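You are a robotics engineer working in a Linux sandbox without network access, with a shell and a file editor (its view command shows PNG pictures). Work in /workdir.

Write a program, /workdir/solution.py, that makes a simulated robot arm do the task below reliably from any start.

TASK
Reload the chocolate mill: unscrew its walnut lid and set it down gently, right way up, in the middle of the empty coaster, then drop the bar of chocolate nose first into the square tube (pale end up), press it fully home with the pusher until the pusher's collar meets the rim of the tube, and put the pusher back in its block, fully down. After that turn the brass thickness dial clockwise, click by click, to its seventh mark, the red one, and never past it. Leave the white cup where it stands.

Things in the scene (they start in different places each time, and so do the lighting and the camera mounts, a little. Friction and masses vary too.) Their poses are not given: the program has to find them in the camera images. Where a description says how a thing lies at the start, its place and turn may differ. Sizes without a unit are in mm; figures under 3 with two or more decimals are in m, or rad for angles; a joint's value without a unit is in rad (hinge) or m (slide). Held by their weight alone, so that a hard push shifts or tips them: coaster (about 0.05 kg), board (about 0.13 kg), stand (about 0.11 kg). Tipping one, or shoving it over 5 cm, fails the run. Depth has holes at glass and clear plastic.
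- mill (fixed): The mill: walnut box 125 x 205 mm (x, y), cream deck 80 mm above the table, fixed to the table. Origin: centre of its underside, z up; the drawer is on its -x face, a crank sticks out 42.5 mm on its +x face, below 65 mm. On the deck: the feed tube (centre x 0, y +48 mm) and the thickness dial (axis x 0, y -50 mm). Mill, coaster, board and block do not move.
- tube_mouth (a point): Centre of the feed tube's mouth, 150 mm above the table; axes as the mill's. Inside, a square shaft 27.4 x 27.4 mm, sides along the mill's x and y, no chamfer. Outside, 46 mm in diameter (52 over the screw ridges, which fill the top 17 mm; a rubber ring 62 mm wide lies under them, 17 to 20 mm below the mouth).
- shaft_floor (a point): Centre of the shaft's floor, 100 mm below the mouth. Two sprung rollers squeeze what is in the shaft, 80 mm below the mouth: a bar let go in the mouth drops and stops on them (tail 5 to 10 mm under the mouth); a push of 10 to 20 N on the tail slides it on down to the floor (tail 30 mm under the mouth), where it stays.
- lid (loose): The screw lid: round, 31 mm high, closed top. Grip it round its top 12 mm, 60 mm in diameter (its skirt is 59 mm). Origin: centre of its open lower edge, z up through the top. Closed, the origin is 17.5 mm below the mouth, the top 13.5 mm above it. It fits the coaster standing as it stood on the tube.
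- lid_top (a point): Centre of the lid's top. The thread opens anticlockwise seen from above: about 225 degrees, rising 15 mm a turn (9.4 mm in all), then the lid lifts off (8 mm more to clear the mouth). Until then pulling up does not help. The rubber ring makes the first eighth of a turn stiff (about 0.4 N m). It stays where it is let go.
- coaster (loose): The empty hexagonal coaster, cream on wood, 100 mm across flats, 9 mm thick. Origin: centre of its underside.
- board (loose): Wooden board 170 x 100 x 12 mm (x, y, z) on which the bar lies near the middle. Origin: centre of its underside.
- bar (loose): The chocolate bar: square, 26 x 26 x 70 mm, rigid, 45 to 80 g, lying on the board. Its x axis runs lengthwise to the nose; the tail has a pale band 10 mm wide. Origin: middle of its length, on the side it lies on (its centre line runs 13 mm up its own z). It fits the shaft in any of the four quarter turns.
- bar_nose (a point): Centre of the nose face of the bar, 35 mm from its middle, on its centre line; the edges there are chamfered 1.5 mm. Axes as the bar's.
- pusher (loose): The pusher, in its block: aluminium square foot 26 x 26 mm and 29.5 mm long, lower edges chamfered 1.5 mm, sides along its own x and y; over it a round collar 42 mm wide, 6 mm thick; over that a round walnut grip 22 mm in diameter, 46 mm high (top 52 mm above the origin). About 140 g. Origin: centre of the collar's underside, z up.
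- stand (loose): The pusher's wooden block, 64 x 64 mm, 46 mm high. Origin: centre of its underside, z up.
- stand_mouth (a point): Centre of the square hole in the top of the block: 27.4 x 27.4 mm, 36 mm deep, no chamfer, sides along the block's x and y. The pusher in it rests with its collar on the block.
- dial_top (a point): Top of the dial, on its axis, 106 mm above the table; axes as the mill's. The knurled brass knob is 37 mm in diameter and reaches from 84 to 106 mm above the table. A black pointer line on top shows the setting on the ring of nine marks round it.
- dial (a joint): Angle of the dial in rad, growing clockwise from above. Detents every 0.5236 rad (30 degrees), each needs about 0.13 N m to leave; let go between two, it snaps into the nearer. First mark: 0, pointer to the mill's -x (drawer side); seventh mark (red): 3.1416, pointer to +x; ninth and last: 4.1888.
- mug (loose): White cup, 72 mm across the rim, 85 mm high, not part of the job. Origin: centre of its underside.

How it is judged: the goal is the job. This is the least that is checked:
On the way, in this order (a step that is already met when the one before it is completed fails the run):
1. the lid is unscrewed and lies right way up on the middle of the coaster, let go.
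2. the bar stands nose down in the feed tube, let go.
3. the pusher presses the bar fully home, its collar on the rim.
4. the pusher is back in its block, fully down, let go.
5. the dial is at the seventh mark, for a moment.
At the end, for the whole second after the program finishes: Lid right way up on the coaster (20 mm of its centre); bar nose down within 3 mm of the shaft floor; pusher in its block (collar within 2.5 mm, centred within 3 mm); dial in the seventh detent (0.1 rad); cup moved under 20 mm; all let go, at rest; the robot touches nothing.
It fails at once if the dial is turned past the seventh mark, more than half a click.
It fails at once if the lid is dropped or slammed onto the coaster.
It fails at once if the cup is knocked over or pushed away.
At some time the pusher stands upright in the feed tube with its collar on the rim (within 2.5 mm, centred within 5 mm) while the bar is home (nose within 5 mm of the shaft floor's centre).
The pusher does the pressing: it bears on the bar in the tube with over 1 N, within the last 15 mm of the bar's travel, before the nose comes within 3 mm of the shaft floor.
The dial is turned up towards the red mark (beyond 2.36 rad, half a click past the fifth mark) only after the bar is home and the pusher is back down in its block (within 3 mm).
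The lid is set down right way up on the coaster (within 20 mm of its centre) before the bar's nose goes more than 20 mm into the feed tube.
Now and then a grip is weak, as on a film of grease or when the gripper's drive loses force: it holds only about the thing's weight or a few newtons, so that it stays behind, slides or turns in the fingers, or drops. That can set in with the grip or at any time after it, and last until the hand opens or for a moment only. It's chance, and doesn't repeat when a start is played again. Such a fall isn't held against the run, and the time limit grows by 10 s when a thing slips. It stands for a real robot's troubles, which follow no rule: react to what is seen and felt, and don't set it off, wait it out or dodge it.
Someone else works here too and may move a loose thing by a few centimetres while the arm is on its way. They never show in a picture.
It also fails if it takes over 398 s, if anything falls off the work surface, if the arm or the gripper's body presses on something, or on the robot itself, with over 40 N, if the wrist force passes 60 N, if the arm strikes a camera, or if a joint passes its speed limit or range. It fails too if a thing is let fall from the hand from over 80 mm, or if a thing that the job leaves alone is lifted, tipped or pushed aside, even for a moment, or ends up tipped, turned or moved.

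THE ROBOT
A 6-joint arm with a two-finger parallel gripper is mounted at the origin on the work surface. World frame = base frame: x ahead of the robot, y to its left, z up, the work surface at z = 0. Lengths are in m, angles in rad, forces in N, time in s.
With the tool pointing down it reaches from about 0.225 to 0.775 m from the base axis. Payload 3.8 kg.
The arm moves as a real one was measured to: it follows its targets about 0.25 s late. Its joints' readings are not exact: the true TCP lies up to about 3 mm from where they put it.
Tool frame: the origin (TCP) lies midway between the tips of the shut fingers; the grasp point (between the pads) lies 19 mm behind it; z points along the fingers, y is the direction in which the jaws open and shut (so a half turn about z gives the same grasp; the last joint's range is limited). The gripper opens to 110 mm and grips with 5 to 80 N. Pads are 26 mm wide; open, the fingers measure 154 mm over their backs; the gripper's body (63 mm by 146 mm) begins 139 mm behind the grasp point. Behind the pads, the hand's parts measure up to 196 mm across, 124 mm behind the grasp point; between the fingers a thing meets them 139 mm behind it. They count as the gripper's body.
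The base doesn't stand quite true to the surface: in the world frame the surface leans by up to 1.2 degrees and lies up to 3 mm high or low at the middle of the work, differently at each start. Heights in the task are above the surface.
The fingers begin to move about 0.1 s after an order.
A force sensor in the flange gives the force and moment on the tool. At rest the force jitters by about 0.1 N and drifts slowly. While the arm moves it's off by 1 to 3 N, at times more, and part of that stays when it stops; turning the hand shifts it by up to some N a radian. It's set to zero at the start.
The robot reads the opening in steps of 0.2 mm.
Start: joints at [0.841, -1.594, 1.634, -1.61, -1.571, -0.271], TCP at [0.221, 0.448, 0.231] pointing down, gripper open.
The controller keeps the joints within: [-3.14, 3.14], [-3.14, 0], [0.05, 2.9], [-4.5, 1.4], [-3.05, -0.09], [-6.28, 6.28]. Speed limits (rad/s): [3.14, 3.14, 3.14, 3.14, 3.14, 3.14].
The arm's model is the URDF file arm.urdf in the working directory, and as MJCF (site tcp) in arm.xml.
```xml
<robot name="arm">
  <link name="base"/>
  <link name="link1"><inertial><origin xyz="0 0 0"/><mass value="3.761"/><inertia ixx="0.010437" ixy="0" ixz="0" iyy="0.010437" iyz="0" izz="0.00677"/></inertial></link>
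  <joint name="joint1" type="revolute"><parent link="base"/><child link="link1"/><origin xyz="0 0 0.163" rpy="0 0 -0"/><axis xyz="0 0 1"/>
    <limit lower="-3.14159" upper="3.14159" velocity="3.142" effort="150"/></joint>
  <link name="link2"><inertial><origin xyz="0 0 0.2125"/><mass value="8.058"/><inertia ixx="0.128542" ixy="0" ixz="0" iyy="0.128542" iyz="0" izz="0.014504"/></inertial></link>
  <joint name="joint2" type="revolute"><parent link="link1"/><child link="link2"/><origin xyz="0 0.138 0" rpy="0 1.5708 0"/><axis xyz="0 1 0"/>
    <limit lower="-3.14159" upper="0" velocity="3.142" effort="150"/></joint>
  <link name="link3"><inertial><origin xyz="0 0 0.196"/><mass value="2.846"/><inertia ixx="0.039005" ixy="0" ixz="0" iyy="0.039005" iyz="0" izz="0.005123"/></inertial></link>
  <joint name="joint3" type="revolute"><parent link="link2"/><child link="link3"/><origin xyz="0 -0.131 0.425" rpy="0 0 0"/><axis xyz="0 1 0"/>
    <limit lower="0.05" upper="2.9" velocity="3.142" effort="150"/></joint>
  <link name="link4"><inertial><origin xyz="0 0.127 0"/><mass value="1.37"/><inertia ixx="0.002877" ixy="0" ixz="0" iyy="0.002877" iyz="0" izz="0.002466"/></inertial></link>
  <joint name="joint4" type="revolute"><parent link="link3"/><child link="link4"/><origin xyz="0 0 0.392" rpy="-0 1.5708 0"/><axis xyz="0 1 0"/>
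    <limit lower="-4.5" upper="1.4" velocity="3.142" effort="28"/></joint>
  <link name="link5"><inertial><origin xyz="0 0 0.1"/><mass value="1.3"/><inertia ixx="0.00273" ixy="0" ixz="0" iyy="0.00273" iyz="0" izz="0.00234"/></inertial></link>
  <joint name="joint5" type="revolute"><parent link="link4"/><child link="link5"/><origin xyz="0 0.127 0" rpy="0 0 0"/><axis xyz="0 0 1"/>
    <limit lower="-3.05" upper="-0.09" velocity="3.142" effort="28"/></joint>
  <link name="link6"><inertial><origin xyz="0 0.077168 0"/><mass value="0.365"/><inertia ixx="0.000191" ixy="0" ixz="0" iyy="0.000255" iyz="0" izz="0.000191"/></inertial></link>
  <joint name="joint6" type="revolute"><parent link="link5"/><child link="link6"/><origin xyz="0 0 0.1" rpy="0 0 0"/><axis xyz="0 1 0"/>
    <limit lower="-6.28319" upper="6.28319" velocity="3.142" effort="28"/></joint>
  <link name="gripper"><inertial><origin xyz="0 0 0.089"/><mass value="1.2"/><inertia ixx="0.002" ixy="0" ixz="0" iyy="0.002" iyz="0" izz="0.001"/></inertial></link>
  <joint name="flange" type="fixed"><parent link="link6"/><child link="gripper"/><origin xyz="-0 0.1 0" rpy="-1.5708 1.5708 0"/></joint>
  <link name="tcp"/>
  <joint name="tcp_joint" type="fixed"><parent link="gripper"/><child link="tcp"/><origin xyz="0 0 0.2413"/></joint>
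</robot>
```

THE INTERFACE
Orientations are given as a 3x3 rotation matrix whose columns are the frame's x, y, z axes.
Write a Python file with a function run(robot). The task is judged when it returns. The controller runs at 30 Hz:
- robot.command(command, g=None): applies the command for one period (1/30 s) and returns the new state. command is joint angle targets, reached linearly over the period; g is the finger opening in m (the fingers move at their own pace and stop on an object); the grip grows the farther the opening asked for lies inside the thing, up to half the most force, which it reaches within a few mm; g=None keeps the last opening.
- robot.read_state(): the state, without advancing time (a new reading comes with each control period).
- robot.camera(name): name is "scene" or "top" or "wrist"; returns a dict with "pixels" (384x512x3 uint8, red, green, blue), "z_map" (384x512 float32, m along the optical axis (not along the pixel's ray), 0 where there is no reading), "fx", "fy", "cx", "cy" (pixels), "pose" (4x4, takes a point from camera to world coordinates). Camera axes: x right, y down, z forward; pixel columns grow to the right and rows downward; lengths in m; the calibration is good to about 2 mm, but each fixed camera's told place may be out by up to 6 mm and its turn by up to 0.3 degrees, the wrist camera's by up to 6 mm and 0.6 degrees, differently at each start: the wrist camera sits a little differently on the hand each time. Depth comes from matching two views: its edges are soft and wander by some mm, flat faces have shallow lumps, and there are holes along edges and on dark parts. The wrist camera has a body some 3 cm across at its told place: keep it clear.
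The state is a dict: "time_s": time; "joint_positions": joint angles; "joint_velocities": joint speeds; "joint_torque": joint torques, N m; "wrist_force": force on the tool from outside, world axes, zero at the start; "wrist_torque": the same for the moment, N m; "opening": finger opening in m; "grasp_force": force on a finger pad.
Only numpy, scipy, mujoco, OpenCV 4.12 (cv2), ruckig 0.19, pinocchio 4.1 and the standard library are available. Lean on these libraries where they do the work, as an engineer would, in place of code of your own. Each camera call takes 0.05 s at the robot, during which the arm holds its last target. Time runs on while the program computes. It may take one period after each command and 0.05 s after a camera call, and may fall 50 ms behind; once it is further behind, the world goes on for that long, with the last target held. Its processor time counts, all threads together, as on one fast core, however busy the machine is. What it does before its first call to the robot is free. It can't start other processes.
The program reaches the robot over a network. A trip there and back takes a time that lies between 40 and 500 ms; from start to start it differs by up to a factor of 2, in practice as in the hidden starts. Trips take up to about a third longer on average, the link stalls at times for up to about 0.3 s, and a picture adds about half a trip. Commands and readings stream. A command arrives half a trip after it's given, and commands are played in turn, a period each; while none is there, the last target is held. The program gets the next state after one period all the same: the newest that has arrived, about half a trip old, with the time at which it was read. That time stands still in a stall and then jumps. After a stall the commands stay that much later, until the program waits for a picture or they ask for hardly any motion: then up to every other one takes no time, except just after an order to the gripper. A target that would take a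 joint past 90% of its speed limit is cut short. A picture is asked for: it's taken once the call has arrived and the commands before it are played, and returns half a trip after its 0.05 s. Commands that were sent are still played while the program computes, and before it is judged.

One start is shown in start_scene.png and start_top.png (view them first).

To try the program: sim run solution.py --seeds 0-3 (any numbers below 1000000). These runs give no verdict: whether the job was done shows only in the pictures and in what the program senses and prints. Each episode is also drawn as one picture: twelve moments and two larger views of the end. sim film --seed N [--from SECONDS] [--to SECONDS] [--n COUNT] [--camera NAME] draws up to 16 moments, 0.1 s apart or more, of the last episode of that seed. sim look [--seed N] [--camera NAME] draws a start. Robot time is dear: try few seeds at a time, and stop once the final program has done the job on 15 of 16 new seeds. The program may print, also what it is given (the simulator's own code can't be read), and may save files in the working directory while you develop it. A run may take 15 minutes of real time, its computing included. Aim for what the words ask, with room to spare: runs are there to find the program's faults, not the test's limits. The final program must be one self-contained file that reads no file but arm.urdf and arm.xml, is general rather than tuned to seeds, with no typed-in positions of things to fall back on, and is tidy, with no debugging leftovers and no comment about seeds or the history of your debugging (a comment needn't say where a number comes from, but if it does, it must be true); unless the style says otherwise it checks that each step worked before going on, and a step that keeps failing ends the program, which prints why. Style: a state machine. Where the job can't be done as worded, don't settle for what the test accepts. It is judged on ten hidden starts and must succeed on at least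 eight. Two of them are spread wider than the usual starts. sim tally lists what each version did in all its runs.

View /workdir/start_scene.png

View /workdir/start_top.png

```bash
cd /workdir; ls -la; cat arm.xml; sim --help; nproc; python -V
```

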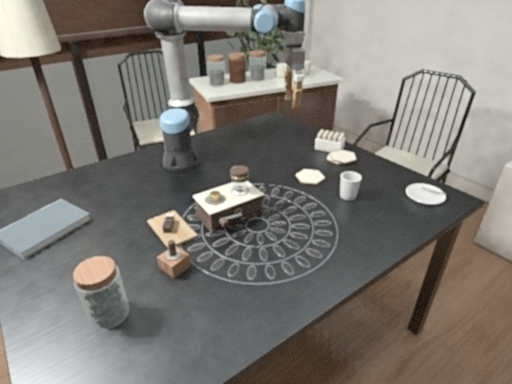

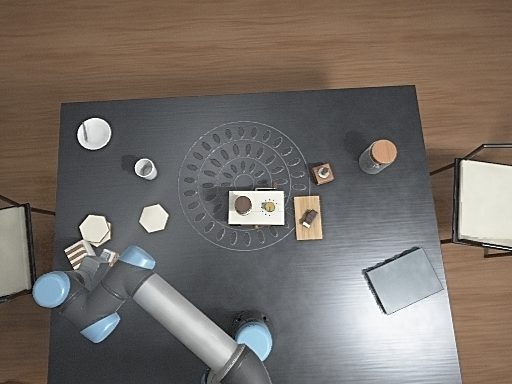

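```text
total 572
drwxr-xr-x  3 agent agent   4096 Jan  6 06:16 .
drwxr-xr-x 23 root  root    4096 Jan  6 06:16 ..
-rw-r--r--  1 agent agent   2853 Jan  1  1970 arm.urdf
-rw-r--r--  1 agent agent   1907 Jan  1  1970 arm.xml
drwxr-xr-x  2 agent agent   4096 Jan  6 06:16 pics
-rw-r--r--  1 agent agent 279207 Jan  1  1970 start_scene.png
-rw-r--r--  1 agent agent 278731 Jan  1  1970 start_top.png
<mujoco model="arm">
  <compiler angle="radian" eulerseq="XYZ"/>
  <worldbody>
    <body name="link1" pos="0 0 0.163" euler="0 0 -0">
      <joint name="joint1" axis="0 0 1" range="-3.14159 3.14159" armature="2.93"/>
      <inertial pos="0 0 0" mass="3.761" fullinertia="0.010437 0.010437 0.00677 0 0 0"/>
      <body name="link2" pos="0 0.138 0" euler="0 1.5708 0">
        <joint name="joint2" axis="0 1 0" range="-3.14159 0" armature="2.94"/>
        <inertial pos="0 0 0.2125" mass="8.058" fullinertia="0.128542 0.128542 0.014504 0 0 0"/>
        <body name="link3" pos="0 -0.131 0.425" euler="0 0 0">
          <joint name="joint3" axis="0 1 0" range="0.05 2.9" armature="2.6"/>
          <inertial pos="0 0 0.196" mass="2.846" fullinertia="0.039005 0.039005 0.005123 0 0 0"/>
          <body name="link4" pos="0 0 0.392" euler="-0 1.5708 0">
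            <joint name="joint4" axis="0 1 0" range="-4.5 1.4" armature="0.307"/>
            <inertial pos="0 0.127 0" mass="1.37" fullinertia="0.002877 0.002877 0.002466 0 0 0"/>
            <body name="link5" pos="0 0.127 0" euler="0 0 0">
              <joint name="joint5" axis="0 0 1" range="-3.05 -0.09" armature="0.302"/>
              <inertial pos="0 0 0.1" mass="1.3" fullinertia="0.00273 0.00273 0.00234 0 0 0"/>
              <body name="link6" pos="0 0 0.1" euler="0 0 0">
                <joint name="joint6" axis="0 1 0" range="-6.28319 6.28319" armature="0.292"/>
                <inertial pos="0 0.077168 0" mass="0.365" fullinertia="0.000191 0.000255 0.000191 0 0 0"/>
                <body name="gripper" pos="-0 0.1 0" euler="-1.5708 1.5708 0">
                  <inertial pos="0 0 0.089" mass="1.2" diaginertia="0.002 0.002 0.001"/>
                  <site name="tcp" pos="0 0 0.2413"/>
                </body>
              </body>
            </body>
          </body>
        </body>
      </body>
    </body>
  </worldbody>
</mujoco>usage: sim [-h] {run,look,film,tally} ...

positional arguments:
  {run,look,film,tally}

options:
  -h, --help            show this help message and exit
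4
Python 3.13.15
```

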